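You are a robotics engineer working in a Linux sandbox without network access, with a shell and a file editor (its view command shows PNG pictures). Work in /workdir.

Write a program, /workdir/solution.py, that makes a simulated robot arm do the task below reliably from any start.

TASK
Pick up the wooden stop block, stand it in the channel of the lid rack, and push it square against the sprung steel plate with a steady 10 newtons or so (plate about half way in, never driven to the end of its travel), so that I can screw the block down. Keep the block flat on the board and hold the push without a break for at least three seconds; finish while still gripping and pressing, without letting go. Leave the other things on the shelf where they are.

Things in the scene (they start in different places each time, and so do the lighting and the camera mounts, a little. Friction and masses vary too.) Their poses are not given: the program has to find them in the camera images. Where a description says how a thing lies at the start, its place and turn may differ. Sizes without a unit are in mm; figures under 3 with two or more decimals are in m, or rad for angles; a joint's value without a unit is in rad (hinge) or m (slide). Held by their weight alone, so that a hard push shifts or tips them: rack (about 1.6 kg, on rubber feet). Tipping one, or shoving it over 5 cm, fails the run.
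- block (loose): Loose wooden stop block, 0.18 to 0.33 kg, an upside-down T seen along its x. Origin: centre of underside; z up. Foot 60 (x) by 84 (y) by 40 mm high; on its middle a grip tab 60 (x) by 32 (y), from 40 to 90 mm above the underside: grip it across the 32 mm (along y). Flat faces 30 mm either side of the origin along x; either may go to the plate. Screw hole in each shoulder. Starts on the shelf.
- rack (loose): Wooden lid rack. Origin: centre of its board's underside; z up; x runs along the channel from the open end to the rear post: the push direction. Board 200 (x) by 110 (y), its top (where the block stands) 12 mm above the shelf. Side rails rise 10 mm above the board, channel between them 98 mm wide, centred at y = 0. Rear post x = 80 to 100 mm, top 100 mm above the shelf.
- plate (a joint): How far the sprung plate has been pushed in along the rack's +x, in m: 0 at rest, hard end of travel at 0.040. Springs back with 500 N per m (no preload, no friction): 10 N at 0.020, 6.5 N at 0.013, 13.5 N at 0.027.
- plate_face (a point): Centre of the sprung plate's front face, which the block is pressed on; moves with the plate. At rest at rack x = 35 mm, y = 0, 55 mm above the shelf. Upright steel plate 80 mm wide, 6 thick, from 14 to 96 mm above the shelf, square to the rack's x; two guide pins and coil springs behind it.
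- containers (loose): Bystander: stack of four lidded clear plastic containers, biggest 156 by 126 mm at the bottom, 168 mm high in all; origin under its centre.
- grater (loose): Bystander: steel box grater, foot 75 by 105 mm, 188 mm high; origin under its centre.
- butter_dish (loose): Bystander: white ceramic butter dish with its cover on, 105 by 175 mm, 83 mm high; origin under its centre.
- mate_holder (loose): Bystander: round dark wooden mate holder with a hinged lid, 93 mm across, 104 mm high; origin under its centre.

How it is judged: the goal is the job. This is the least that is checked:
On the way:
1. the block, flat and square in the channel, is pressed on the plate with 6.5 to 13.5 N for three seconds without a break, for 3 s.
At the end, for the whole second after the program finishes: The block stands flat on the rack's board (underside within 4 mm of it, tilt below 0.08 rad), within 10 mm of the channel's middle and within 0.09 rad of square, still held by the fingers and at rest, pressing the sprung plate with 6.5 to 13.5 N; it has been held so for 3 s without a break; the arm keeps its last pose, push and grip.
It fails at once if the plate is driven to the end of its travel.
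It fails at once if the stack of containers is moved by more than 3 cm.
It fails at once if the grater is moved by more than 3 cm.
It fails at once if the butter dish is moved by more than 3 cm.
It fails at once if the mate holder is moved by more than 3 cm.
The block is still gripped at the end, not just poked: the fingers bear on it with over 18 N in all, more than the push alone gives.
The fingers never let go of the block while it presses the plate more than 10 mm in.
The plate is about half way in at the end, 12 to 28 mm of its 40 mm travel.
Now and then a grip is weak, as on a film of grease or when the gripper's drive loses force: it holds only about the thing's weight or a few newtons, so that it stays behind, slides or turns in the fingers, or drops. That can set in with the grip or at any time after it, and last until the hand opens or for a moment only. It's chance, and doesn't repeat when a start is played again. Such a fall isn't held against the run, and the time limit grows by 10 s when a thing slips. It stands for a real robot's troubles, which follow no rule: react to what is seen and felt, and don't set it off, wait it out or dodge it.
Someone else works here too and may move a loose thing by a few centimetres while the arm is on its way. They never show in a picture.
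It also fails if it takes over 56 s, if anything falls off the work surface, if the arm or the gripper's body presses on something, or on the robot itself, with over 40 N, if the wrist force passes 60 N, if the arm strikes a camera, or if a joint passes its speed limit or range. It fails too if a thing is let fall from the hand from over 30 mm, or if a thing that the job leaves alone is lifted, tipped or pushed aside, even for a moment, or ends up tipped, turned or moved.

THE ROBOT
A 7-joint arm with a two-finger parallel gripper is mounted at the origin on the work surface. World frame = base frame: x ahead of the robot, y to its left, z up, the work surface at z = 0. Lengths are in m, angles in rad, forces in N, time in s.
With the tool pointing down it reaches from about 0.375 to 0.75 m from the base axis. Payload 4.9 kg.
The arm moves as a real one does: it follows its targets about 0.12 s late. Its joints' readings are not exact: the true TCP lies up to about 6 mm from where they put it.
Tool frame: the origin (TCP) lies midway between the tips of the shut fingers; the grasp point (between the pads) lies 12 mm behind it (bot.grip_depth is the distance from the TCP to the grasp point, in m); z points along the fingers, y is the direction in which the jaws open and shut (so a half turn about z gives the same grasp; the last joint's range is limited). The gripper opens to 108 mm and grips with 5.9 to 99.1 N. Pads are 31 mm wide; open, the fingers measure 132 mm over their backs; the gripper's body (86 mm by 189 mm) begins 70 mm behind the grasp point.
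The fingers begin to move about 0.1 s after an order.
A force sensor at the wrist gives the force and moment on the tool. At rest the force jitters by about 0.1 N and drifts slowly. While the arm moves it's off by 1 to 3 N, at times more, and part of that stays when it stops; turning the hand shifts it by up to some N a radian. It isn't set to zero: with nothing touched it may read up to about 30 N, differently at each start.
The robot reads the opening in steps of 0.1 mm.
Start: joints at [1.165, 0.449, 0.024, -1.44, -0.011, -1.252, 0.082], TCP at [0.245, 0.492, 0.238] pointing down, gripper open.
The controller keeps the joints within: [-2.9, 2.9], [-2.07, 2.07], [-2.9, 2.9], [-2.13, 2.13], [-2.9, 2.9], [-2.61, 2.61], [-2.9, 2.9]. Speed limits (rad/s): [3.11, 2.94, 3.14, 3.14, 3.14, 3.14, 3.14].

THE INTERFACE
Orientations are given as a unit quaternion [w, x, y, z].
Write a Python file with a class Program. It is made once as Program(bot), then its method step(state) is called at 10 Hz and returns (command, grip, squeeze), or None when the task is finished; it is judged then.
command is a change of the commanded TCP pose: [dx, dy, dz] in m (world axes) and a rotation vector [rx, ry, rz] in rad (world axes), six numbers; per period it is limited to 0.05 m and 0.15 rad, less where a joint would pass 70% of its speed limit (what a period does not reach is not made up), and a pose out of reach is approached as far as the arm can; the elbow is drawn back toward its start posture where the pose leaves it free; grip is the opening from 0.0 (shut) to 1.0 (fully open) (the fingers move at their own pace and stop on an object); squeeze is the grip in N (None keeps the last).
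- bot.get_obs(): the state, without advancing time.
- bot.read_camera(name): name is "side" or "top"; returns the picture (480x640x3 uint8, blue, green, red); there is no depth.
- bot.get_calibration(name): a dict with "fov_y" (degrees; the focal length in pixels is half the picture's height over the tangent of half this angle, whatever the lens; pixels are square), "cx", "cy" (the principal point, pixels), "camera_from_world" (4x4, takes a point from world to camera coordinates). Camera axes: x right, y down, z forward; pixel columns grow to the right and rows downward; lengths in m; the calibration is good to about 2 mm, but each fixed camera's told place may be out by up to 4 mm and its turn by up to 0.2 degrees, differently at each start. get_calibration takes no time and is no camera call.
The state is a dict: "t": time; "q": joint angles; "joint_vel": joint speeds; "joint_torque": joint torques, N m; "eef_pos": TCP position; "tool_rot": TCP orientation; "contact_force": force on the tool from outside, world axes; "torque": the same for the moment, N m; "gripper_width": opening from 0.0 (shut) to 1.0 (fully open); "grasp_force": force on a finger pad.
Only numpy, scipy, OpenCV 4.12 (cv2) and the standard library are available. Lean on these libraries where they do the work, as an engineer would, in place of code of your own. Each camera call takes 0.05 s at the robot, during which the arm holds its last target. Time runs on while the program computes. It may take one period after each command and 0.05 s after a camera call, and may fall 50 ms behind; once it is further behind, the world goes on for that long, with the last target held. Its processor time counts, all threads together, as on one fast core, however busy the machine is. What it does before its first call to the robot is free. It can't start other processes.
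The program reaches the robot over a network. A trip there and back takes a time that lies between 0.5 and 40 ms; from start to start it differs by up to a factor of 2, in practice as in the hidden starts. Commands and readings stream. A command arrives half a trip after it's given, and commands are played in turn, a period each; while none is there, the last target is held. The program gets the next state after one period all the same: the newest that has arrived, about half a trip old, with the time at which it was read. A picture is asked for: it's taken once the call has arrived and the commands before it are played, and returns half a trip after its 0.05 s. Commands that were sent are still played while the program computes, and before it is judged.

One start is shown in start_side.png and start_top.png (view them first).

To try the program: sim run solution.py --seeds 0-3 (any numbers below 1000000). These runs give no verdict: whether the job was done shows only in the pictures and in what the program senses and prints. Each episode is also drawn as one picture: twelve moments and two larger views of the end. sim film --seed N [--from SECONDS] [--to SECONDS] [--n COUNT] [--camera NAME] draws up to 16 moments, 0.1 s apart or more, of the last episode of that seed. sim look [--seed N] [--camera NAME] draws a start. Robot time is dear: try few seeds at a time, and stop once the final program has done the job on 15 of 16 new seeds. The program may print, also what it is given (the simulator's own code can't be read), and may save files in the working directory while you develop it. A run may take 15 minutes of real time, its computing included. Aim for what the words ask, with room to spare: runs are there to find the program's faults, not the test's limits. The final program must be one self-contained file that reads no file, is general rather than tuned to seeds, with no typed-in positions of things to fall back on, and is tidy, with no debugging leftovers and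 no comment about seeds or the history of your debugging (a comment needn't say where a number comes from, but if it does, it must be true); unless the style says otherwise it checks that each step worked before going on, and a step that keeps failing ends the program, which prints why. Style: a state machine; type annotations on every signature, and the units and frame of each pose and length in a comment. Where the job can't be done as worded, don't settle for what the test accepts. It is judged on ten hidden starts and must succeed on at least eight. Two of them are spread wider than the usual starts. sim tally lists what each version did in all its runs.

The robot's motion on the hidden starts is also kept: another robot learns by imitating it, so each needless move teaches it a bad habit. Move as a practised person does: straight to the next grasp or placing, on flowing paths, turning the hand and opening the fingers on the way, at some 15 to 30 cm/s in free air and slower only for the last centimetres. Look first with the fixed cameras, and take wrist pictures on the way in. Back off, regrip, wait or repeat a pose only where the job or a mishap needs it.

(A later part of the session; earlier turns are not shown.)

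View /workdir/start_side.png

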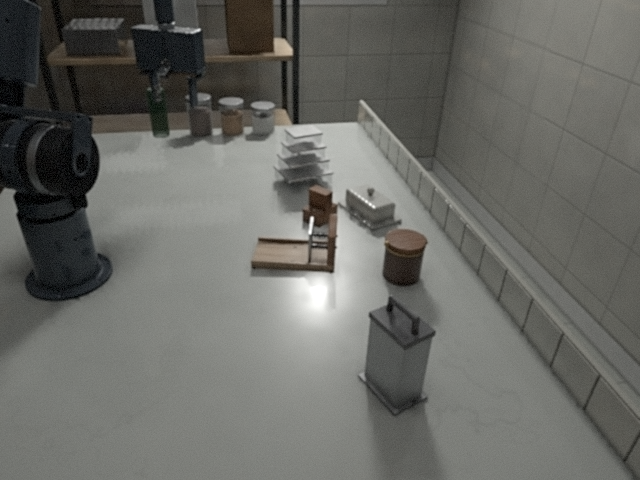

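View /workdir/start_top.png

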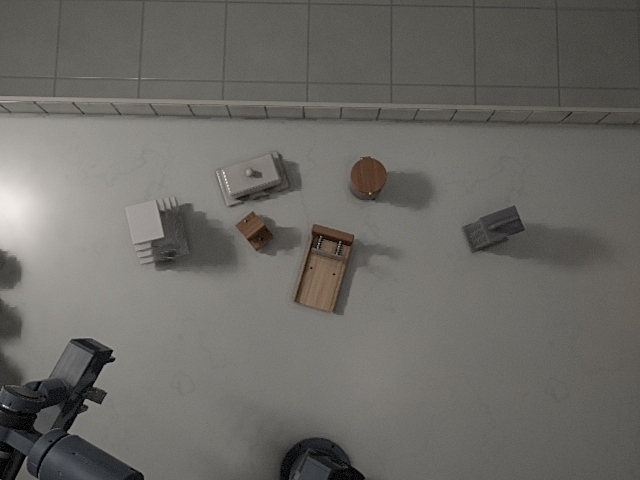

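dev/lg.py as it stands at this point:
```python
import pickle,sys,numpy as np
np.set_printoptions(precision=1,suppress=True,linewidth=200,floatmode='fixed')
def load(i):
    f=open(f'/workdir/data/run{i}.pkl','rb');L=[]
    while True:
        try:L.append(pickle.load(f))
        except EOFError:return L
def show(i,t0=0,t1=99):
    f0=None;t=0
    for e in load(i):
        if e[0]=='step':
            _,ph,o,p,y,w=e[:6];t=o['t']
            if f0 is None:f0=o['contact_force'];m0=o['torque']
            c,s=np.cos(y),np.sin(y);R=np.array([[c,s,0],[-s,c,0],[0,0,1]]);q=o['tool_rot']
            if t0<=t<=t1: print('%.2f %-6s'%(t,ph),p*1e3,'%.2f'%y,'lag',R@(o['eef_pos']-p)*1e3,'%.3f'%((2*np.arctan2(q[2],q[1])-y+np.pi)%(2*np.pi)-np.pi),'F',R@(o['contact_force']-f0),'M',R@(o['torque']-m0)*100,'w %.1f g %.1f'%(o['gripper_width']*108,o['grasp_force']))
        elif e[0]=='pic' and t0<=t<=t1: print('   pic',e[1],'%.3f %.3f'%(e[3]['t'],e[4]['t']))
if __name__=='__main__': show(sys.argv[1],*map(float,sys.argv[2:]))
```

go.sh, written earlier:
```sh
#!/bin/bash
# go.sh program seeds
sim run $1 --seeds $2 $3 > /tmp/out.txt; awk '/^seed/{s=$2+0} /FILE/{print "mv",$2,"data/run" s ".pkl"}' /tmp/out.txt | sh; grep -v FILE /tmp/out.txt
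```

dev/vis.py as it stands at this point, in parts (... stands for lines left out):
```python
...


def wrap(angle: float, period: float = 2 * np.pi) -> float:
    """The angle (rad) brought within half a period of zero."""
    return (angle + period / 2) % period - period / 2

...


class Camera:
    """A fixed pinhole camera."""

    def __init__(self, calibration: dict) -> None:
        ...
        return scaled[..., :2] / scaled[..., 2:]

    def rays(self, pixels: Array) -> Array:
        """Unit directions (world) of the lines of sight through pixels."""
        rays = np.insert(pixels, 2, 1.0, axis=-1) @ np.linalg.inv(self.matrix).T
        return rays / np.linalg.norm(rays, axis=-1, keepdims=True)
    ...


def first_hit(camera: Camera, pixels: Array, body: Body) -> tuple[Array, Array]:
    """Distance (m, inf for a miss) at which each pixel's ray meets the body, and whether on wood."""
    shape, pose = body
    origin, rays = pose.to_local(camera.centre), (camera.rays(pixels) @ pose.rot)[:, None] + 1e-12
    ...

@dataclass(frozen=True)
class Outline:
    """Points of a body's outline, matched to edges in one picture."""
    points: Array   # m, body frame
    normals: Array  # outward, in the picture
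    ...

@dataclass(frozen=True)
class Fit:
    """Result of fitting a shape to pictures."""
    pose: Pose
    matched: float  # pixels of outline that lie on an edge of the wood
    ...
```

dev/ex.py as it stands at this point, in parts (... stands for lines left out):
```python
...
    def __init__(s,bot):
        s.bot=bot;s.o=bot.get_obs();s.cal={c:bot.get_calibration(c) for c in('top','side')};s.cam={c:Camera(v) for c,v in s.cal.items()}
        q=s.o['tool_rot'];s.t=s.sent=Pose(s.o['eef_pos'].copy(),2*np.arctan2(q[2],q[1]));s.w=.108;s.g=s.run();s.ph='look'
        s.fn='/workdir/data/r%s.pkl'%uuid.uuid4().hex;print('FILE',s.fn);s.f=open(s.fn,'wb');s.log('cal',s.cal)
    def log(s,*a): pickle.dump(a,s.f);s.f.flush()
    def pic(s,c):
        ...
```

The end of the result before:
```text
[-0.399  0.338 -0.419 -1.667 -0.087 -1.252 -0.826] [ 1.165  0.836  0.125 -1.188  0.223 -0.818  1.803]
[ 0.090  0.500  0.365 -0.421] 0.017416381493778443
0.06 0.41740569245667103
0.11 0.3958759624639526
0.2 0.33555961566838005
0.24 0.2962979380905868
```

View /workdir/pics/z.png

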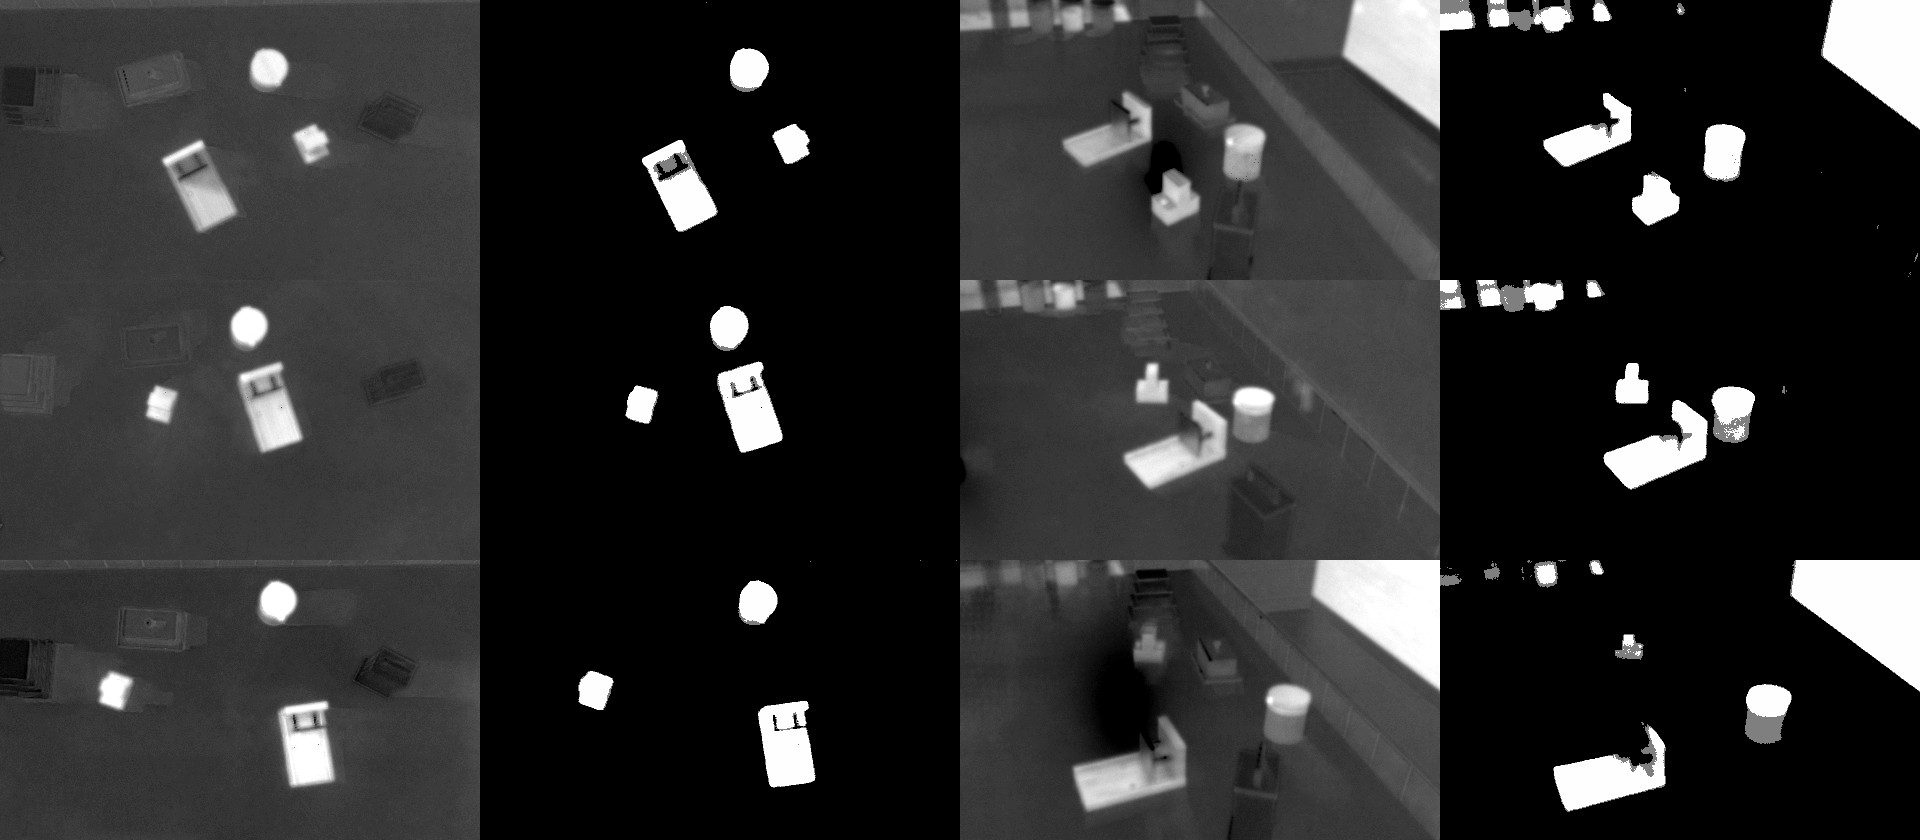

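```bash
cd /workdir; cat > solution.py <<'E'
"""Pick up the stop block, stand it in the rack's channel and hold it against the sprung plate with 10 N.

The block and the rack are found by fitting box models to the outline of their wood in the two fixed
cameras. Neither the cameras nor the arm are true enough for the channel, so the held block is measured
against the rack in one picture before it is lowered. Lowering and pushing are guided by the wrist force.

Lengths are in m, angles in rad, forces in N and times in s, in the world frame, unless a comment says otherwise.
"""
from __future__ import annotations

import itertools
from collections import Counter, deque
from dataclasses import dataclass, replace
from enum import Enum, auto
from typing import Any, Callable, Generator, Optional, Sequence

import cv2
import numpy as np
from scipy.interpolate import BSpline
from scipy.ndimage import gaussian_filter1d
from scipy.optimize import least_squares
from scipy.spatial.transform import Rotation

Array = np.ndarray
UP = np.array([0.0, 0.0, 1.0])

# The things
TAB_WIDTH = 0.032       # m, block y
TAB_TOP = 0.090         # m, block z
BOARD_TOP = 0.012       # m, rack z
RAIL_HEIGHT = 0.010     # m above the board
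CONTACT_X = 0.005       # m, rack x of the block's origin when it just meets the plate
SPRING = 500.0          # N/m

# The robot
PERIOD = 0.1            # s
PICTURE_TIME = 0.05     # s
FULL_OPENING = 0.108    # m
ARM_STIFFNESS = 4000.0  # N/m, roughly, along the push
INNER_RADIUS = 0.42     # m from the base axis; the middle of a long move stays outside it

# The job
GRIP_HEIGHT = 0.058     # m, block z of the fingertips
OPENING = 0.080         # m between the pads on the way in
CARRY_SQUEEZE = 25.0    # N; light, so that in a knock the block gives way in the fingers
PUSH_SQUEEZE = 60.0     # N
TRAVEL_HEIGHT = 0.200   # m, world z of the empty fingertips: above every bystander
CARRY_HEIGHT = 0.115    # m, world z of the block's underside: above the post, the dish and the mate holder
LANDING_X = -0.012      # m, rack x at which the block is set down
PUSH_FORCE = 10.0       # N
SEAT_FORCE = 2.0        # N with which the block bears on the board
BUMP_FORCE = 10.0       # N of unexpected force that stops a free move
HOLD_TIME = 3.6         # s
MAX_VISITS = 6          # of any one state


def wrap(angle: float, period: float = 2 * np.pi) -> float:
    """The angle (rad) brought within half a period of zero."""
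    return (angle + period / 2) % period - period / 2


def at_height(point: Array, height: float) -> Array:
    """The point (m, world) moved to a height (m, world z)."""
    return np.array([point[0], point[1], height])


def ground_distance(a: Array, b: Array) -> float:
    """Horizontal distance (m) between two points (m, world)."""
    return float(np.linalg.norm((a - b)[:2]))


# ---------------------------------------------------------------------------------------------- models

@dataclass(frozen=True)
class Pose:
    """Pose in the world frame. The hand's has its origin at the TCP, x as the tool's and z up."""
    pos: Array          # m
    yaw: float          # rad, about the world's z
    pitch: float = 0.0  # rad, then about its own y
    roll: float = 0.0   # rad, then about its own x

    @property
    def rot(self) -> Array:
        return Rotation.from_euler("ZYX", [self.yaw, self.pitch, self.roll]).as_matrix()

    def to_world(self, points: Any) -> Array:
        """Points (m) from the own frame to the world frame."""
        return np.asarray(points) @ self.rot.T + self.pos

    def to_local(self, points: Any) -> Array:
        """Points (m) from the world frame to the own frame."""
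        return (np.asarray(points) - self.pos) @ self.rot


class Shape:
    """A union of boxes, each given as (x0, x1, y0, y1, z0, z1) in mm in the thing's own frame."""

    def __init__(self, wood: Sequence[tuple], other: Sequence[tuple] = (), spacing: float = 0.004) -> None:
        boxes = np.array([*wood, *other], float).reshape(-1, 3, 2) / 1000
        self.low, self.high = boxes[..., 0], boxes[..., 1]                          # m, own frame
        self.corners = np.array([list(itertools.product(*box)) for box in boxes])   # m, own frame
        self.is_wood = np.arange(len(boxes)) < len(wood)
        points, steps = [], []
        for corners in self.corners[self.is_wood]:
            for a, b in itertools.combinations(corners, 2):
                if np.count_nonzero(a != b) == 1:
                    count = round(np.linalg.norm(b - a) / spacing)
                    points += [a + (b - a) * (k + 0.5) / count for k in range(count)]
                    steps += [(b - a) / count] * count
        self.edge_points, self.edge_steps = np.array(points), np.array(steps)       # m, own frame


Body = tuple[Shape, Pose]
BLOCK = Shape(wood=[(-30, 30, -42, 42, 0, 40), (-30, 30, -16, 16, 40, 90)])
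RACK = Shape(wood=[(-100, 100, -55, 55, 2, 12), (-100, 80, -55, -49, 12, 22), (-100, 80, 49, 55, 12, 22),
                   (80, 100, -55, 55, 12, 100)],
             other=[(35, 41, -40, 40, 14, 96), (41, 80, -34, -18, 47, 63), (41, 80, 18, 34, 47, 63)],
             spacing=0.007)


def hand_shape(opening: float) -> Shape:
    """The fingers, at an opening (m), and the gripper's body, in the hand's frame."""
    pad = opening * 500  # mm from the middle
    return Shape(wood=[], other=[(-17, 17, pad, pad + 12, -2, 82), (-17, 17, -pad - 12, -pad, -2, 82),
                                 (-36, 36, -95, 95, 84, 200)])


# ---------------------------------------------------------------------------------------------- vision

class Camera:
    """A fixed pinhole camera."""

    def __init__(self, calibration: dict) -> None:
        focal = 240 / np.tan(np.radians(calibration["fov_y"]) / 2)
        inner = np.array([[focal, 0, calibration["cx"]], [0, focal, calibration["cy"]], [0, 0, 1]])
        outer = np.asarray(calibration["camera_from_world"])
        self.matrix = inner @ outer[:3, :3]
        self.centre = -outer[:3, :3].T @ outer[:3, 3]  # m, world

    def project(self, points: Array) -> Array:
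        """Pixels of points (m, world)."""
        scaled = (points - self.centre) @ self.matrix.T
        return scaled[..., :2] / scaled[..., 2:]

    def rays(self, pixels: Array) -> Array:
        """Unit directions (world) of the lines of sight through pixels."""
        rays = np.insert(pixels, 2, 1.0, axis=-1) @ np.linalg.inv(self.matrix).T
        return rays / np.linalg.norm(rays, axis=-1, keepdims=True)

    def on_plane(self, pixels: Array, height: float) -> Array:
        """The points (m, world) seen at pixels, if they lie at a height (m, world z)."""
        rays = self.rays(np.asarray(pixels, float))
        return self.centre + rays * (height - self.centre[2]) / rays[..., 2:]

    def first_hit(self, pixels: Array, body: Body) -> tuple[Array, Array]:
        """Distance (m, inf for a miss) at which each pixel's ray meets the body, and whether on wood."""
        shape, pose = body
        origin, rays = pose.to_local(self.centre), (self.rays(pixels) @ pose.rot)[:, None] + 1e-12
        a, b = (shape.low - origin) / rays, (shape.high - origin) / rays
        enter, leave = np.minimum(a, b).max(axis=2), np.maximum(a, b).min(axis=2)
        distance = np.where(enter < leave, enter, np.inf)
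        return distance.min(axis=1), shape.is_wood[distance.argmin(axis=1)] & (enter < leave).any(axis=1)


class View:
    """One picture, reduced to how much redder than the grey work surface each pixel is."""

    def __init__(self, camera: Camera, picture: Array) -> None:
        self.camera = camera
        surface = np.median(picture[200:400:4, 150:450:4].reshape(-1, 3), axis=0).astype(np.float32)
        self.redness = picture[..., 2] * (128 / surface[2]) - picture[..., 0] * (128 / surface[0])
        self.wood = self.redness > np.clip(0.4 * cv2.dilate(self.redness, np.ones((7, 7))), 6, 13)

    def draw(self, bodies: Sequence[Body], other_value: int = 1) -> Array:
        """Picture of the bodies: 1 on their wood, other_value on their other parts, else 0."""
        mask = np.zeros(self.wood.shape, np.uint8)
        for shape, pose in bodies:
            for box, is_wood in zip(self.camera.project(pose.to_world(shape.corners)), shape.is_wood):
                cv2.fillConvexPoly(mask, cv2.convexHull(np.int32(box * 16)), 1 if is_wood else other_value, shift=4)
        return mask


@dataclass(frozen=True)
class Outline:
    """Points of a body's outline, matched to edges in one picture."""
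    points: Array    # m, body frame
    normals: Array   # outward, in the picture
    places: Array    # pixels at which the edge was found
    lengths: Array   # pixels of outline that each point stands for
    expected: float  # pixels of outline that should have been in sight


@dataclass(frozen=True)
class Fit:
    """Result of fitting a shape to pictures."""
    pose: Pose
    matched: float  # pixels of outline that lie on an edge of the wood
    share: float    # the same, as a share of the outline that should be in sight

    def is_good(self, matched: float = 50, share: float = 0.6) -> bool:
        return self.matched >= matched and self.share >= share

    @property
    def merit(self) -> float:
        return self.matched * self.share


def search(view: View, shape: Shape, near: Pose, radius: float, yaws: Sequence[float],
           others: Sequence[Body]) -> tuple[float, Pose]:
    """Best match (score up to 1) of the shape's silhouette within a radius (m) of a pose, over yaws (rad)."""
    camera = view.camera
    anchor = camera.project(near.pos)
    reach = int(np.abs(camera.project(near.pos + [radius, 0, 0]) - anchor).max()) + 1  # pixels
    evidence = np.where(view.draw(others) > 0, 0, np.where(view.wood, 1, -1)).astype(np.float32)
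    evidence = cv2.copyMakeBorder(evidence, reach, reach + 8, reach, reach + 8, cv2.BORDER_CONSTANT)
    best = (-np.inf, near)
    for yaw in yaws:
        pose = replace(near, yaw=float(yaw))
        drawn = view.draw([(shape, pose)], other_value=2)
        covered = cv2.dilate(np.uint8(drawn > 0), np.ones((9, 9)))
        x, y, w, h = cv2.boundingRect(covered)
        if w == 0:
            continue
        template = 2 * np.float32(drawn[y:y + h, x:x + w] == 1) - covered[y:y + h, x:x + w]
        window = evidence[y:y + h + 2 * reach, x:x + w + 2 * reach]
        _, peak, _, at = cv2.minMaxLoc(cv2.matchTemplate(window, template, cv2.TM_CCORR))
        score = float(peak / np.abs(template).sum())
        if score > best[0]:
            best = (score, replace(pose, pos=camera.on_plane(anchor + at - reach, near.pos[2])))
    return best


def survey(view: View, shape: Shape, yaws: Sequence[float], others: Sequence[Body]) -> list[Pose]:
    """Matches of the shape, standing on the shelf, on each patch of wood in the arm's reach; best first."""
    wood = cv2.morphologyEx(np.uint8(view.wood & (view.draw(others) == 0)), cv2.MORPH_OPEN, np.ones((5, 5)))
    _, _, stats, centres = cv2.connectedComponentsWithStats(wood)
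    length, width, _ = (shape.high - shape.low)[0]  # m
    matches = []
    for (_, _, columns, rows, area), centre in zip(stats[1:], centres[1:]):
        place = at_height(view.camera.on_plane(centre, 0.03), 0.0)
        pixel = ground_distance(view.camera.on_plane(centre + [1, 0], 0.03), place)  # m
        if 0.25 < np.hypot(*place[:2]) < 0.9 and place[0] > 0.1 and area * pixel ** 2 > 0.3 * length * width:
            radius = np.clip((max(columns, rows) * pixel - length) / 2, 0, 0.1) + 0.3 * length
            matches.append(search(view, shape, Pose(place, 0.0), radius, yaws, others))
    return [pose for _, pose in sorted(matches, key=lambda match: -match[0])]


def find_outline(view: View, body: Body, others: Sequence[Body], reach: int) -> Outline:
    """Match the body's outline to the wood's edges within reach (pixels), where no other body hides or backs it."""
    shape, pose = body
    camera = view.camera
    pixels = camera.project(pose.to_world(shape.edge_points))
    along = camera.project(pose.to_world(shape.edge_points + shape.edge_steps)) - pixels
    lengths = np.linalg.norm(along, axis=1)
    normals = along[:, ::-1] * [1, -1] / lengths[:, None]
    normals[np.isfinite(camera.first_hit(pixels + 0.1 * normals, body)[0])] *= -1
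    index = np.flatnonzero(np.isinf(camera.first_hit(pixels + 0.1 * normals, body)[0]))
    inner, outer = pixels[index] - 2 * normals[index], pixels[index] + 2.5 * normals[index]
    depth, clear = camera.first_hit(inner, body)
    clear &= np.isinf(camera.first_hit(outer, body)[0])
    for other in others:
        distance, on_wood = camera.first_hit(outer, other)
        clear &= ~on_wood & (distance > depth) & (camera.first_hit(inner, other)[0] > depth - 0.002)
    index = index[clear]
    pixels, normals = pixels[index], normals[index]
    if not len(index):
        return Outline(shape.edge_points[index], normals, pixels, lengths[index], 0.0)

    steps, rim = np.arange(-reach - 3, reach + 3.01, 0.25), 12  # pixels; samples in 3 pixels
    probes = np.float32(pixels[:, None] + steps[:, None] * normals[:, None])
    redness = cv2.remap(view.redness, probes, None, cv2.INTER_LINEAR)
    fall = -4 * gaussian_filter1d(redness, 6, axis=1, order=1, mode="nearest")  # per pixel
    rows, peak = np.arange(len(index)), rim + fall[:, rim:-rim].argmax(axis=1)
    before, at, after = (fall[rows, peak + k] for k in (-1, 0, 1))
    found = (at > 1) & (at >= before) & (at >= after) & (redness[rows, peak + rim] < 0.55 * redness[rows, peak - rim])
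    offsets = steps[peak] + 0.125 * (after - before) / np.maximum(2 * at - before - after, 1e-6)
    places = pixels + offsets[:, None] * normals
    return Outline(shape.edge_points[index[found]], normals[found], places[found], lengths[index[found]],
                   float(lengths[index].sum()))


def refine(views: Sequence[View], shape: Shape, start: Pose, others: Sequence[Body], free: str = "x y yaw") -> Fit:
    """Fit the outline to the pictures, varying those of x, y, z (along the start's heading), yaw, pitch, roll named."""
    columns = ["x y z yaw pitch roll".split().index(name) for name in free.split()]
    heading = Pose(start.pos, start.yaw)

    def varied(change: Array) -> Pose:
        full = np.zeros(6)  # mm, and rad / 50
        full[columns] = change[1:]
        return Pose(heading.to_world(full[:3] / 1000), *(full[3:] / 50 + [start.yaw, start.pitch, start.roll]))

    def gaps(change: Array) -> Array:
        pose = varied(change)
        return np.concatenate([((view.camera.project(pose.to_world(line.points)) - line.places) * line.normals).sum(1)
                               for view, line in zip(views, outlines)]) - shrink - change[0]

    def misfit(change: Array) -> Array:
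        return np.concatenate([gaps(change) * np.sqrt(lengths / 2), 3 * change[:1], 0.02 * change[1:]])

    shrink = 0.5  # pixels by which blur draws the wood's edges in; the first unknown corrects it
    change = np.zeros(1 + len(columns))
    for reach, scale in ((5, 1.5), (3, 0.8), (2, 0.6)):
        outlines = [find_outline(view, (shape, varied(change)), others, reach) for view in views]
        lengths = np.concatenate([line.lengths for line in outlines])
        change = least_squares(misfit, change, loss="cauchy", f_scale=scale, x_scale=5.0, ftol=1e-4, max_nfev=15).x
    matched = float(lengths[np.abs(gaps(change)) < 1].sum())
    return Fit(varied(change), matched, matched / max(sum(line.expected for line in outlines), 1))


def track(view: View, shape: Shape, last: Pose, others: Sequence[Body], radius: float, turn: float) -> Fit:
    """Find a thing again that may have moved by up to a radius (m) and a turn (rad) since its last pose."""
    fit = refine([view], shape, last, others)
    if fit.share < 0.9:
        yaws = last.yaw + np.linspace(-turn, turn, 2 * int(turn / 0.12) + 1)
        moved = refine([view], shape, search(view, shape, last, radius, yaws, others)[1], others)
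        if moved.merit > fit.merit:
            return moved
    return fit


# ---------------------------------------------------------------------------------------------- motion

class Path:
    """A smooth path of the TCP along waypoints (m, world), with its turn and its speeds."""
    CRUISE = 0.28       # m/s
    ACCELERATION = 0.8  # m/s^2
    TURN_RATE = 1.3     # rad/s
    CLOSING = 1.6       # 1/s: speed allowed per distance left

    def __init__(self, start: Pose, velocity: Array, waypoints: Sequence[Array], yaw: float, end_speed: float,
                 straight_start: float = 0.0, straight_end: float = 0.0) -> None:
        """The hand turns to yaw (rad), but not in the first straight_start and last straight_end metres."""
        points = [start.pos]
        for point in waypoints:
            if np.linalg.norm(point - points[-1]) > 1e-4:
                points.append(point)
        if len(points) == 1:
            points.append(start.pos + 1e-4 * UP)
        degree = min(2, len(points) - 1)
        knots = np.concatenate([np.zeros(degree), np.linspace(0, 1, len(points) - degree + 1), np.ones(degree)])
        self.points = BSpline(knots, np.array(points), degree)(np.linspace(0, 1, 300))
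        self.along = np.append(0, np.linalg.norm(np.diff(self.points, axis=0), axis=1).cumsum())  # m
        length = self.along[-1]
        first, last = min(straight_start, 0.3 * length), max(length - straight_end, 0.5 * length)
        rate = np.sqrt(np.sin(np.pi * np.clip((self.along - first) / (last - first), 0, 1)).clip(1e-12))
        turned = np.append(0, (rate[1:] * np.diff(self.along)).cumsum())
        self.yaws = start.yaw + (yaw - start.yaw) * turned / turned[-1]

        heading = np.gradient(self.points, self.along, axis=0)
        curvature = np.linalg.norm(np.gradient(heading, self.along, axis=0), axis=1)
        limits = np.min([np.minimum(self.CRUISE, end_speed + self.CLOSING * (length - self.along)),
                         np.sqrt(self.ACCELERATION / (curvature + 1e-6)).clip(0.02),
                         self.TURN_RATE / (np.abs(np.gradient(self.yaws, self.along)) + 1e-6)], axis=0)
        braking = 2 * self.ACCELERATION * self.along
        self.limits = np.sqrt(np.minimum.accumulate((limits ** 2 + braking)[::-1])[::-1] - braking)  # m/s
        self.done, self.speed = 0.0, max(float(velocity @ heading[0]), 0.0)  # m, m/s

    @property
    def left(self) -> float:
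        """Length (m) still to go."""
        return self.along[-1] - self.done

    def advance(self) -> Pose:
        """The hand's pose one period on."""
        tick = PERIOD / 10
        for _ in range(10):
            self.speed = min(self.speed + self.ACCELERATION * tick, np.interp(self.done, self.along, self.limits))
            self.done = min(self.done + self.speed * tick, self.along[-1])
        return Pose(np.array([np.interp(self.done, self.along, axis) for axis in self.points.T]),
                    float(np.interp(self.done, self.along, self.yaws)))


class Arm:
    """The arm's readings and the pose, opening and squeeze wanted of it."""

    def __init__(self, state: dict) -> None:
        self.state = state
        self.forces: deque[Array] = deque([state["contact_force"]], maxlen=6)  # N, world
        self.target = self.sent = self.pose_in(state, 0.0)
        self.velocity = np.zeros(3)  # m/s, world, of the target
        self.opening = FULL_OPENING  # m
        self.squeeze = CARRY_SQUEEZE  # N

    @staticmethod
    def pose_in(state: dict, near_yaw: float) -> Pose:
        """The hand's pose in a state, with its yaw within half a turn of near_yaw (rad)."""
        x_axis = Rotation.from_quat(state["tool_rot"], scalar_first=True).apply([1.0, 0.0, 0.0])
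        return Pose(np.array(state["eef_pos"]), near_yaw + wrap(np.arctan2(x_axis[1], x_axis[0]) - near_yaw))

    @property
    def pose(self) -> Pose:
        return self.pose_in(self.state, self.target.yaw)

    @property
    def force(self) -> Array:
        """Wrist force (N, world), not zeroed."""
        return self.forces[-1]

    @property
    def usual_force(self) -> Array:
        """Wrist force (N, world) over the last half second, not zeroed."""
        return np.median(self.forces, axis=0)

    @property
    def width(self) -> float:
        """Distance (m) between the pads."""
        return self.state["gripper_width"] * FULL_OPENING

    @property
    def has_tab(self) -> bool:
        return abs(self.width - TAB_WIDTH) < 0.0025

    @property
    def grips_firmly(self) -> bool:
        return self.has_tab and self.state["grasp_force"] > 0.6 * CARRY_SQUEEZE

    def read(self, state: dict) -> None:
        self.state = state
        self.forces.append(np.array(state["contact_force"]))

    def shift(self, change: Array) -> None:
        """Move the target by a change (m, world)."""
        self.target = replace(self.target, pos=self.target.pos + change)

    def path(self, waypoints: Sequence[Array], yaw: float, end_speed: float, **straight: float) -> Path:
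        """A path that carries on from the present target and its velocity."""
        return Path(self.target, self.velocity, waypoints, yaw, end_speed, **straight)

    def command(self) -> tuple[Array, float, float]:
        """This period's order to the robot."""
        move, turn = self.target.pos - self.sent.pos, np.clip(self.target.yaw - self.sent.yaw, -0.14, 0.14)
        move = move * min(1.0, 0.045 / (np.linalg.norm(move) + 1e-9))
        self.velocity = move / PERIOD
        self.sent = Pose(self.sent.pos + move, self.sent.yaw + turn)
        return np.append(move, turn * UP), self.opening / FULL_OPENING, self.squeeze


def detour(start: Array, end: Array) -> list[Array]:
    """A waypoint (m, world) that takes a move around the arm's base, if the straight line is too close to it."""
    line = np.linspace(start, end, 21)
    radii = np.hypot(line[:, 0], line[:, 1])
    nearest = radii.argmin()
    if nearest in (0, len(line) - 1) or radii[nearest] > INNER_RADIUS:
        return []
    scale = (INNER_RADIUS + 0.02) / radii[nearest]
    return [line[nearest] * [scale, scale, 1]]


# ---------------------------------------------------------------------------------------------- the job

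class State(Enum):
    LOOK = auto()
    REACH = auto()
    GRASP = auto()
    CARRY = auto()
    LOWER = auto()
    PUSH = auto()
    HOLD = auto()
    EASE_OFF = auto()     # the states from here on only follow a mishap
    RELEASE = auto()
    FIND = auto()
    STAND_CLEAR = auto()
    DONE = auto()
    FAILED = auto()


Steps = Generator[None, None, State]  # a state's work: yields once a period and returns the next state


class Program:
    """The state machine. Poses of things are as the cameras see them; poses of the hand, as the joints tell them."""

    def __init__(self, bot: Any) -> None:
        cv2.setNumThreads(1)
        self.bot = bot
        self.arm = Arm(bot.get_obs())
        self.cameras = {name: Camera(bot.get_calibration(name)) for name in ("top", "side")}
        self.rack: Optional[Pose] = None
        self.block: Optional[Pose] = None  # where it was last known to be
        self.offset = np.zeros(3)          # m, world: from the TCP to the underside's centre of the gripped block
        self.offset[2] = -GRIP_HEIGHT
        self.sag = 0.0                     # m by which the block may hang lower than that, after a slip
        self.free_force = np.zeros(3)      # N, world: the wrist's reading with the block hanging free
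        self.visits: Counter[State] = Counter()
        self.state = State.LOOK
        self.steps = self.look()

    def step(self, state: dict) -> Optional[tuple[Array, float, float]]:
        self.arm.read(state)
        while self.state not in (State.DONE, State.FAILED):
            try:
                next(self.steps)
                return self.arm.command()
            except StopIteration as finished:
                self.enter(finished.value)
        return None

    def enter(self, state: State) -> None:
        self.visits[state] += 1
        if self.visits[state] > MAX_VISITS:
            state = self.report(f"giving up: {state.name} was tried {MAX_VISITS} times", State.FAILED)
        self.state = state
        work = {State.LOOK: self.look, State.REACH: self.reach, State.GRASP: self.grasp, State.CARRY: self.carry,
                State.LOWER: self.lower, State.PUSH: self.push, State.HOLD: self.hold,
                State.EASE_OFF: self.ease_off, State.RELEASE: self.release, State.FIND: self.find,
                State.STAND_CLEAR: self.stand_clear}
        if state in work:
            self.steps = work[state]()

    def report(self, message: str, then: State) -> State:
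        print(f"{self.arm.state['t']:.1f} s, {self.state.name}: {message}")
        return then

    # ------------------------------------------------------------------------------------------ helpers

    def picture(self, name: str) -> tuple[View, Pose]:
        """A picture, and the hand's pose at the moment it was taken."""
        before = self.bot.get_obs()
        image = self.bot.read_camera(name)
        after = self.bot.get_obs()
        a, b = (Arm.pose_in(state, self.arm.target.yaw) for state in (before, after))
        share = max(1 - PICTURE_TIME / max(after["t"] - before["t"], 1e-6), 0.0)
        return View(self.cameras[name], image), Pose(a.pos + share * (b.pos - a.pos), a.yaw + share * (b.yaw - a.yaw))

    def hand_body(self, hand: Pose) -> Body:
        """The hand where the cameras would see it."""
        return hand_shape(self.arm.width), replace(hand, pos=hand.pos + at_height(self.offset, 0.0))

    def held_block(self, hand: Pose) -> Pose:
        return Pose(hand.pos + self.offset, hand.yaw)

    def grasp_point(self) -> Array:
        """Where the TCP (m, world) must be to grip the block."""
        return self.block.to_world([0, 0, GRIP_HEIGHT]) - at_height(self.offset, 0.0)

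    def grasp_yaw(self) -> float:
        """The hand's yaw (rad) for the grip that needs least turning, there and on to the rack."""
        bearing = np.arctan2(self.block.pos[1], self.block.pos[0])
        nearest = bearing + wrap(self.block.yaw - bearing, np.pi)
        yaws = [yaw for yaw in nearest + np.pi * np.array([-1, 0, 1]) if abs(yaw - bearing) < 2.3]
        return min(yaws, key=lambda yaw: abs(yaw - self.arm.target.yaw) + 1.5 * abs(yaw - self.rack.yaw))

    def in_channel(self) -> bool:
        x, y, z = self.rack.to_local(self.block.pos)
        return abs(x) < 0.1 and abs(y) < 0.012 and abs(z - BOARD_TOP) < 0.003

    def track_rack(self, view: View, others: Sequence[Body]) -> None:
        fit = track(view, RACK, self.rack, others, radius=0.07, turn=0.4)
        if fit.is_good(matched=80, share=0.5):
            self.rack = fit.pose

    def fit_in_channel(self, view: View, hand: Pose, places: Sequence[float], y: float) -> Fit:
        """Fit the block, standing square in the channel at y, starting from places along it (m, rack frame)."""
        others = [self.hand_body(hand), (RACK, self.rack)]
        starts = [Pose(self.rack.to_world([x, y, BOARD_TOP]), self.rack.yaw) for x in places]
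        return max((refine([view], BLOCK, start, others, free="x") for start in starts), key=lambda fit: fit.merit)

    def follow(self, path: Path, until: Callable[[], bool] = lambda: False,
               holding: bool = False) -> Generator[None, None, Optional[str]]:
        """Follow a path to its end or until a condition holds; on trouble, stop and return what it was."""
        arm = self.arm
        while path.left > 0 and not until():
            arm.target = path.advance()
            yield
            jolt = arm.force - arm.usual_force
            if np.linalg.norm(jolt) > BUMP_FORCE:
                arm.target = replace(arm.target, pos=arm.pose.pos + 0.006 * jolt / np.linalg.norm(jolt))
                yield
                return "bumped into something"
            if holding and not arm.has_tab:
                arm.target = replace(arm.target, pos=at_height(arm.target.pos, max(arm.target.pos[2],
                                                                                   arm.pose.pos[2] + 0.01)))
                return "the block slipped out of the fingers"
        return None

    def depth_by_force(self) -> float:
        """How far (m) the plate is in, judged by the wrist force."""
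        return float((self.free_force - self.arm.force) @ self.rack.rot[:, 0]) / SPRING

    def depth_by_place(self) -> float:
        """How far (m) the plate is in, judged by where the hand is; negative before the block meets it."""
        return float(self.rack.to_local(self.arm.pose.pos + self.offset)[0]) - CONTACT_X

    def slide(self, advance: float) -> None:
        """Move along the channel (m), keeping the block lightly on the board and yielding to the rails."""
        _, sideways, upward = (self.arm.force - self.free_force) @ self.rack.rot
        give = np.clip(6e-5 * (sideways - np.clip(sideways, -1.5, 1.5)), -5e-4, 5e-4)
        rise = np.clip(2e-5 * (upward - SEAT_FORCE), -2e-4, 3e-4)
        self.arm.shift(self.rack.rot @ [advance, give, rise])

    # ------------------------------------------------------------------------------------------ states

    def look(self) -> Steps:
        """Find the rack and the block with both cameras."""
        (top, _), (side, _) = self.picture("top"), self.picture("side")
        racks = [refine([top], RACK, pose, []) for pose in survey(top, RACK, np.radians(range(0, 360, 10)), [])[:2]]
        rack = max(racks, key=lambda fit: fit.merit, default=None)
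        if rack is None or not rack.is_good(matched=100, share=0.5):
            yield
            return self.report("the rack is not to be seen", State.LOOK)
        self.rack = replace(rack.pose, yaw=wrap(rack.pose.yaw))
        others = [(RACK, self.rack)]
        blocks = [refine([top], BLOCK, pose, others)
                  for pose in survey(top, BLOCK, np.radians(range(0, 180, 15)), others)[:3]]
        block = max(blocks, key=lambda fit: fit.share * fit.is_good(), default=None)
        if block is None or not block.is_good(share=0.7):
            yield
            return self.report("the block is not to be seen standing on the shelf", State.LOOK)
        self.block = block.pose

        # The cameras disagree by some millimetres: move both so that they meet, nearer to the top one's view.
        pairs = [(self.rack, refine([side], RACK, self.rack, [(BLOCK, self.block)])),
                 (self.block, refine([side], BLOCK, self.block, others))]
        gaps = [fit.pose.pos - pose.pos for pose, fit in pairs if fit.is_good()]
        if gaps:
            gap = np.mean(gaps, axis=0)
            shift = 0.4 * gap
            top.camera.centre += shift
            side.camera.centre += shift - gap
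            self.rack, self.block = (replace(pose, pos=pose.pos + shift) for pose in (self.rack, self.block))
        return State.REACH

    def reach(self) -> Steps:
        """Swing over to the block, look whether it is still there, and come down around its tab."""
        arm = self.arm
        arm.opening, arm.squeeze = OPENING, CARRY_SQUEEZE
        start, goal, yaw = arm.target.pos, self.grasp_point(), self.grasp_yaw()
        clear = self.block.pos[2] + TAB_TOP + 0.015  # m, world z from which the fingers may move sideways
        beside_tab = Pose(start, arm.target.yaw).to_local(goal)
        if abs(beside_tab[0]) < 0.04 and abs(beside_tab[1]) < 0.012 and abs(yaw - arm.target.yaw) < 0.3 \
                and start[2] < clear + 0.02:
            trouble = yield from self.follow(arm.path([goal], yaw, 0.04))
            return self.report(trouble, State.STAND_CLEAR) if trouble else State.GRASP

        height = TRAVEL_HEIGHT if ground_distance(start, goal) > 0.12 else max(clear + 0.04, start[2] - 0.02)
        first, over = at_height(start, max(start[2], height)), at_height(goal, height)
        path = arm.path([first, *detour(first, over), over, at_height(goal, clear), goal], yaw, 0.04,
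                        straight_start=max(clear - start[2], 0.0), straight_end=0.08)
        trouble = yield from self.follow(path, until=lambda: path.left < 0.085)
        if not trouble:
            if not self.in_channel():
                view, hand = self.picture("side")
                self.track_rack(view, [self.hand_body(hand), (BLOCK, self.block)])
                fit = track(view, BLOCK, self.block, [self.hand_body(hand), (RACK, self.rack)], radius=0.07, turn=0.6)
                if fit.is_good(matched=40):
                    self.block = fit.pose
            goal, yaw = self.grasp_point(), yaw + wrap(self.block.yaw - yaw, np.pi)
            corner = at_height(goal, max(arm.target.pos[2] - 0.02, clear + 0.005))
            trouble = yield from self.follow(arm.path([corner, at_height(goal, clear - 0.01), goal], yaw, 0.04,
                                                      straight_end=clear - goal[2]))
        return self.report(trouble, State.STAND_CLEAR) if trouble else State.GRASP

    def grasp(self) -> Steps:
        """Close on the tab, and see where the block then sits in the hand."""
        arm = self.arm
        arm.opening = 0.0
        for _ in range(12):
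            yield
            if arm.grips_firmly or arm.width < TAB_WIDTH - 0.005:
                break
        if not arm.grips_firmly:
            return self.report(f"no firm grip on the tab: {arm.width * 1000:.0f} mm, "
                               f"{arm.state['grasp_force']:.0f} N", State.RELEASE)
        view, hand = self.picture("side")
        self.offset[2], self.sag = self.block.pos[2] - hand.pos[2], 0.0
        held = self.held_block(hand)
        if self.in_channel():
            x, y, _ = self.rack.to_local(held.pos)
            fit = self.fit_in_channel(view, hand, [x], y)
            seen = fit.is_good(matched=10, share=0.5)
        else:
            fit = track(view, BLOCK, held, [self.hand_body(hand), (RACK, self.rack)], radius=0.03, turn=0.0)
            seen = fit.is_good(matched=35)
        self.block = fit.pose if seen else held
        if abs(held.to_local(self.block.pos)[0]) > 0.012:
            return self.report("the tab is gripped too near its end", State.RELEASE)
        self.offset = self.block.pos - hand.pos
        if self.in_channel() and abs(hand.yaw - self.rack.yaw) < 0.04:
            return State.PUSH
        return State.CARRY

    def carry(self) -> Steps:
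        """Take the block in an arch to just above the rails, measuring it against the rack on the way."""
        arm = self.arm
        grasp_yaw = arm.target.yaw

        def over_channel(height: float) -> Array:
            """TCP (m, world) that puts the block's underside at a height (m, world z) over its landing place."""
            x = LANDING_X - (0.012 if self.sag else 0.0)
            return self.rack.to_world([x, 0, height]) - self.offset

        rails = BOARD_TOP + RAIL_HEIGHT + 0.003
        over = over_channel(CARRY_HEIGHT)
        first = at_height(arm.target.pos, over[2])
        ends = [first + (over - first) * share for share in np.clip(
            0.1 / (ground_distance(first, over) + 1e-6), 0, 0.5) * np.array([1, -1]) + [0, 1]]
        middle = [ends[0], *detour(*ends), ends[1]]
        path = arm.path([first, *middle, over, over_channel(0.08), over_channel(rails)], self.rack.yaw, 0.02,
                        straight_start=0.03, straight_end=0.11)
        trouble = yield from self.follow(path, until=lambda: path.left < 0.125, holding=True)
        if not trouble:
            trouble = self.measure_held_block(grasp_yaw)
        if not trouble:
            corner = over_channel(arm.target.pos[2] + self.offset[2] - 0.005)
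            end = rails + self.sag
            path = arm.path([corner, over_channel(max(0.08, end)), over_channel(end)], self.rack.yaw, 0.02,
                            straight_end=0.06)
            trouble = yield from self.follow(path, holding=True)
        if trouble:
            self.block = self.held_block(arm.pose)
            return self.report(trouble, State.RELEASE)
        return State.LOWER

    def measure_held_block(self, grasp_yaw: float) -> Optional[str]:
        """Update the rack's pose and the block's place in the hand; return what is wrong, if anything."""
        view, hand = self.picture("side")
        held, body = self.held_block(hand), self.hand_body(hand)
        self.track_rack(view, [body, (BLOCK, held)])
        others = [body, (RACK, self.rack)]
        fit = refine([view], BLOCK, held, others, free="x y pitch")
        if fit.share < 0.85:
            start = search(view, BLOCK, held, 0.04, [held.yaw], others)[1]
            fit = max([fit] + [refine([view], BLOCK, replace(start, pitch=pitch), others, free="x y pitch")
                               for pitch in (-0.2, 0.0, 0.2)], key=lambda other: other.merit)
        if not fit.is_good(matched=35, share=0.5):
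            self.sag = 0.02
            self.report("the held block is not to be made out; lowering it by feel", self.state)
            return None

        # A block that has slid down looks the same as one nearer to the camera. The change is taken as a slide
        # when it is more than the arm's error and the turning of an off-centre grip can account for.
        change = (fit.pose.pos - held.pos)[:2]
        swing = (held.rot[:, 0] - Pose(held.pos, grasp_yaw).rot[:, 0])[:2]
        spread = 0.002 ** 2 * np.eye(2) + 0.004 ** 2 * np.outer(swing, swing)  # m^2
        sight = held.pos - view.camera.centre
        per_slide = sight[:2] / sight[2]
        slide = float(change @ per_slide / (per_slide @ per_slide))  # m
        if abs(fit.pose.pitch) > 0.06 or (slide > 0 and change @ np.linalg.solve(spread, change) > 3.5 ** 2):
            change -= slide * per_slide
            self.sag = max(slide, 0.0) + 0.03 * abs(fit.pose.pitch) + 0.004
            self.report(f"the block has slid {slide * 1000:.0f} mm and turned {fit.pose.pitch:.2f} rad", self.state)
        self.offset[:2] += change
        return None

    def lower(self) -> Steps:
        """Feel the block down past the rails onto the board."""
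        arm = self.arm
        readings: deque[tuple[Array, Array]] = deque(maxlen=8)  # force (N) and moment (N m), world
        sidesteps = 0
        while True:
            readings.append((arm.force, arm.state["torque"]))
            self.free_force, free_moment = np.median(list(readings)[:-1] or readings, axis=0)
            self.block = self.held_block(arm.pose)
            gap = self.block.pos[2] - BOARD_TOP  # m
            load = arm.force[2] - self.free_force[2]
            if load > 2.5:
                arm.target = replace(arm.target, pos=at_height(arm.target.pos, arm.pose.pos[2]))
                lever = (arm.state["torque"] - free_moment) @ self.rack.rot[:, 0] / load  # m, rack y
                if gap < 0.0015 and not self.sag:
                    return State.PUSH
                if abs(lever) < 0.025 or sidesteps == 2 or not RAIL_HEIGHT - 0.002 < gap < RAIL_HEIGHT + self.sag + 0.005:
                    self.block = replace(self.block, pos=at_height(self.block.pos, BOARD_TOP))
                    return self.report(f"the block landed {gap * 1000:.0f} mm early; gripping anew", State.RELEASE)
                self.report("the block stands on a rail; moving it over", self.state)
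                sidesteps += 1
                aside = -np.sign(lever) * 0.006 * self.rack.rot[:, 1]
                self.offset -= aside
                raised = arm.target.pos + 0.003 * UP
                yield from self.follow(arm.path([raised, raised + aside], arm.target.yaw, 0.02))
                yield from (None for _ in range(2))
                readings.clear()
            elif gap < -0.002 or not arm.has_tab:
                self.block = replace(self.block, pos=at_height(self.block.pos, BOARD_TOP))
                return self.report("the fingers have no hold on the block", State.RELEASE)
            else:
                ahead = arm.target.pos[2] + self.offset[2] - BOARD_TOP  # m
                arm.shift(-UP * np.clip(0.5 * ahead, 0.0004, 0.0014))
                yield

    def push(self) -> Steps:
        """Slide the block along the board until the plate is half way in."""
        arm = self.arm
        arm.squeeze = PUSH_SQUEEZE
        self.slide(0.0)
        yield
        least_lag, advance = np.inf, 0.0
        for _ in range(60):
            by_force, by_place = self.depth_by_force(), self.depth_by_place()
            lag = by_place - by_force  # m; grows if the block slips back in the fingers
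            if by_place > 0.004:
                least_lag = min(least_lag, lag)
            if not arm.grips_firmly or lag > min(0.008, least_lag + 0.006):
                return self.report("the block gives way in the fingers", State.EASE_OFF)
            if by_force > 0.027:
                return self.report("the block is jammed", State.EASE_OFF)
            missing = PUSH_FORCE / SPRING - (by_force + by_place) / 2
            if abs(missing) < 0.001 and abs(advance) < 0.0003:
                return State.HOLD
            under_way = (arm.target.pos - arm.pose.pos) @ self.rack.rot[:, 0] - PUSH_FORCE / ARM_STIFFNESS
            advance = np.clip(0.4 * (missing - under_way), -0.001, min(advance + 0.001, 0.003))
            self.slide(advance)
            yield
        return self.report("the push does not settle", State.EASE_OFF)

    def hold(self) -> Steps:
        """Keep still, watch the force, and confirm by eye that it is the block that presses the plate."""
        arm = self.arm
        yield
        began, settled = arm.state["t"], self.depth_by_force()
        while arm.state["t"] - began < HOLD_TIME:
            yield
            if not arm.grips_firmly or abs(self.depth_by_force() - settled) > 0.004:
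                return self.report("the push was broken", State.EASE_OFF)
        view, hand = self.picture("side")
        x, y, _ = self.rack.to_local(hand.pos + self.offset)
        fit = self.fit_in_channel(view, hand, [x], y)
        seen = self.rack.to_local(fit.pose.pos)[0] - CONTACT_X
        return self.report(f"held for {HOLD_TIME} s at {self.depth_by_force() * SPRING:.1f} N, "
                           f"plate {self.depth_by_place() * 1000:.0f} mm in, seen {seen*1000:.1f} {fit.matched:.0f} {fit.share:.2f}", State.DONE)

    def ease_off(self) -> Steps:
        """Let the plate come back, so that the fingers can open."""
        arm = self.arm
        while self.depth_by_force() > 0.004 and self.depth_by_place() > 0:
            self.slide(-0.003)
            yield
        self.block = Pose(self.rack.to_world([min(self.depth_by_place(), 0.0) + CONTACT_X,
                                              self.rack.to_local(arm.pose.pos + self.offset)[1], BOARD_TOP]),
                          self.rack.yaw)
        return State.RELEASE

    def release(self) -> Steps:
        """Open the fingers and let the block come to rest."""
        self.arm.opening = OPENING
        for _ in range(10):
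            yield
            if self.arm.width > OPENING - 0.005:
                break
        return State.FIND

    def find(self) -> Steps:
        """Find the block near where it was last, in the channel or on the shelf, without moving the hand."""
        yield from ()
        view, hand = self.picture("side")
        body = self.hand_body(hand)
        self.track_rack(view, [body])
        x, y, _ = self.rack.to_local(self.block.pos)
        if abs(x) < 0.12 and abs(y) < 0.06:
            places = [place for place in x + np.arange(-0.036, 0.04, 0.012) if place < CONTACT_X + 0.008]
            fit = self.fit_in_channel(view, hand, places or [CONTACT_X], np.clip(y, -0.007, 0.007))
            if fit.is_good(matched=12, share=0.65):
                self.block = fit.pose
                return self.report(f"found the block in the channel {fit}", State.REACH)
        others = [body, (RACK, self.rack)]
        last = Pose(at_height(self.block.pos, 0.0), self.block.yaw)
        fit = track(view, BLOCK, last, others, radius=0.12, turn=np.pi / 2)
        if fit.is_good(matched=60, share=0.75):
            self.block = fit.pose
            return self.report(f"found the block on the shelf {fit}", State.REACH)
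        return self.report("the block is not to be seen from the side", State.STAND_CLEAR)

    def stand_clear(self) -> Steps:
        """Take the hand up and aside, out of the top camera's view of the block and the rack."""
        arm = self.arm
        bearings = [np.arctan2(pose.pos[1], pose.pos[0]) for pose in (self.block, self.rack)]
        bearing = min((min(bearings) - 0.6, max(bearings) + 0.6), key=lambda side: abs(side - bearings[0]))
        first = at_height(arm.target.pos, TRAVEL_HEIGHT + 0.03)
        goal = np.array([INNER_RADIUS * np.cos(bearing), INNER_RADIUS * np.sin(bearing), first[2]])
        waypoints = [at_height(first, max(TRAVEL_HEIGHT, arm.target.pos[2])), first, *detour(first, goal), goal]
        trouble = yield from self.follow(arm.path(waypoints, arm.target.yaw, 0.06))
        yield
        return self.report(trouble, State.STAND_CLEAR) if trouble else State.LOOK
E
cat > dev/w.py <<'E'
import sys,pickle,uuid,os;sys.path.insert(0,'/workdir')
import numpy as np, solution
class Bot:
    def __init__(s,b,p): s.b,s.p=b,p
    def __getattr__(s,n): return getattr(s.b,n)
    def read_camera(s,c):
        a=s.b.get_obs();im=s.b.read_camera(c);b=s.b.get_obs();P=s.p.P
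        pl=lambda p:None if p is None else (p.pos,p.yaw)
        s.p.log('pic',c,im,a,b,P.state.name,dict(rack=pl(P.rack),block=pl(P.block),offset=P.offset.copy(),centre=P.cameras[c].centre.copy()));return im
class Program:
    def __init__(s,bot):
        fn='/workdir/data/r%s.pkl'%uuid.uuid4().hex;print('FILE',fn);s.f=open(fn,'wb')
        s.P=solution.Program(Bot(bot,s));s.log('cal',{c:bot.get_calibration(c) for c in('top','side')});s.last=None;s.n=0
    def log(s,*a): pickle.dump(a,s.f);s.f.flush()
    def tamper(s,o,r): return r
    def step(s,o):
        P=s.P;r=P.step(o)
        if P.state!=s.last:
            s.n=0;s.last=P.state
            if P.rack is not None: print('  >%.1f %s off'%(o['t'],P.state.name),(P.offset*1e3).round(1),'rack',(P.rack.pos[:2]*1e3).round(1),round(P.rack.yaw,3))
        s.n+=1
        s.log('step',P.state.name,o,P.arm.target.pos,P.arm.target.yaw,P.arm.opening)
        return s.tamper(o,r)
E
dev/go.sh dev/w.py 0-2; dev/go.sh dev/w.py 35; python3 dev/lg.py 0 | cut -c1-150
```

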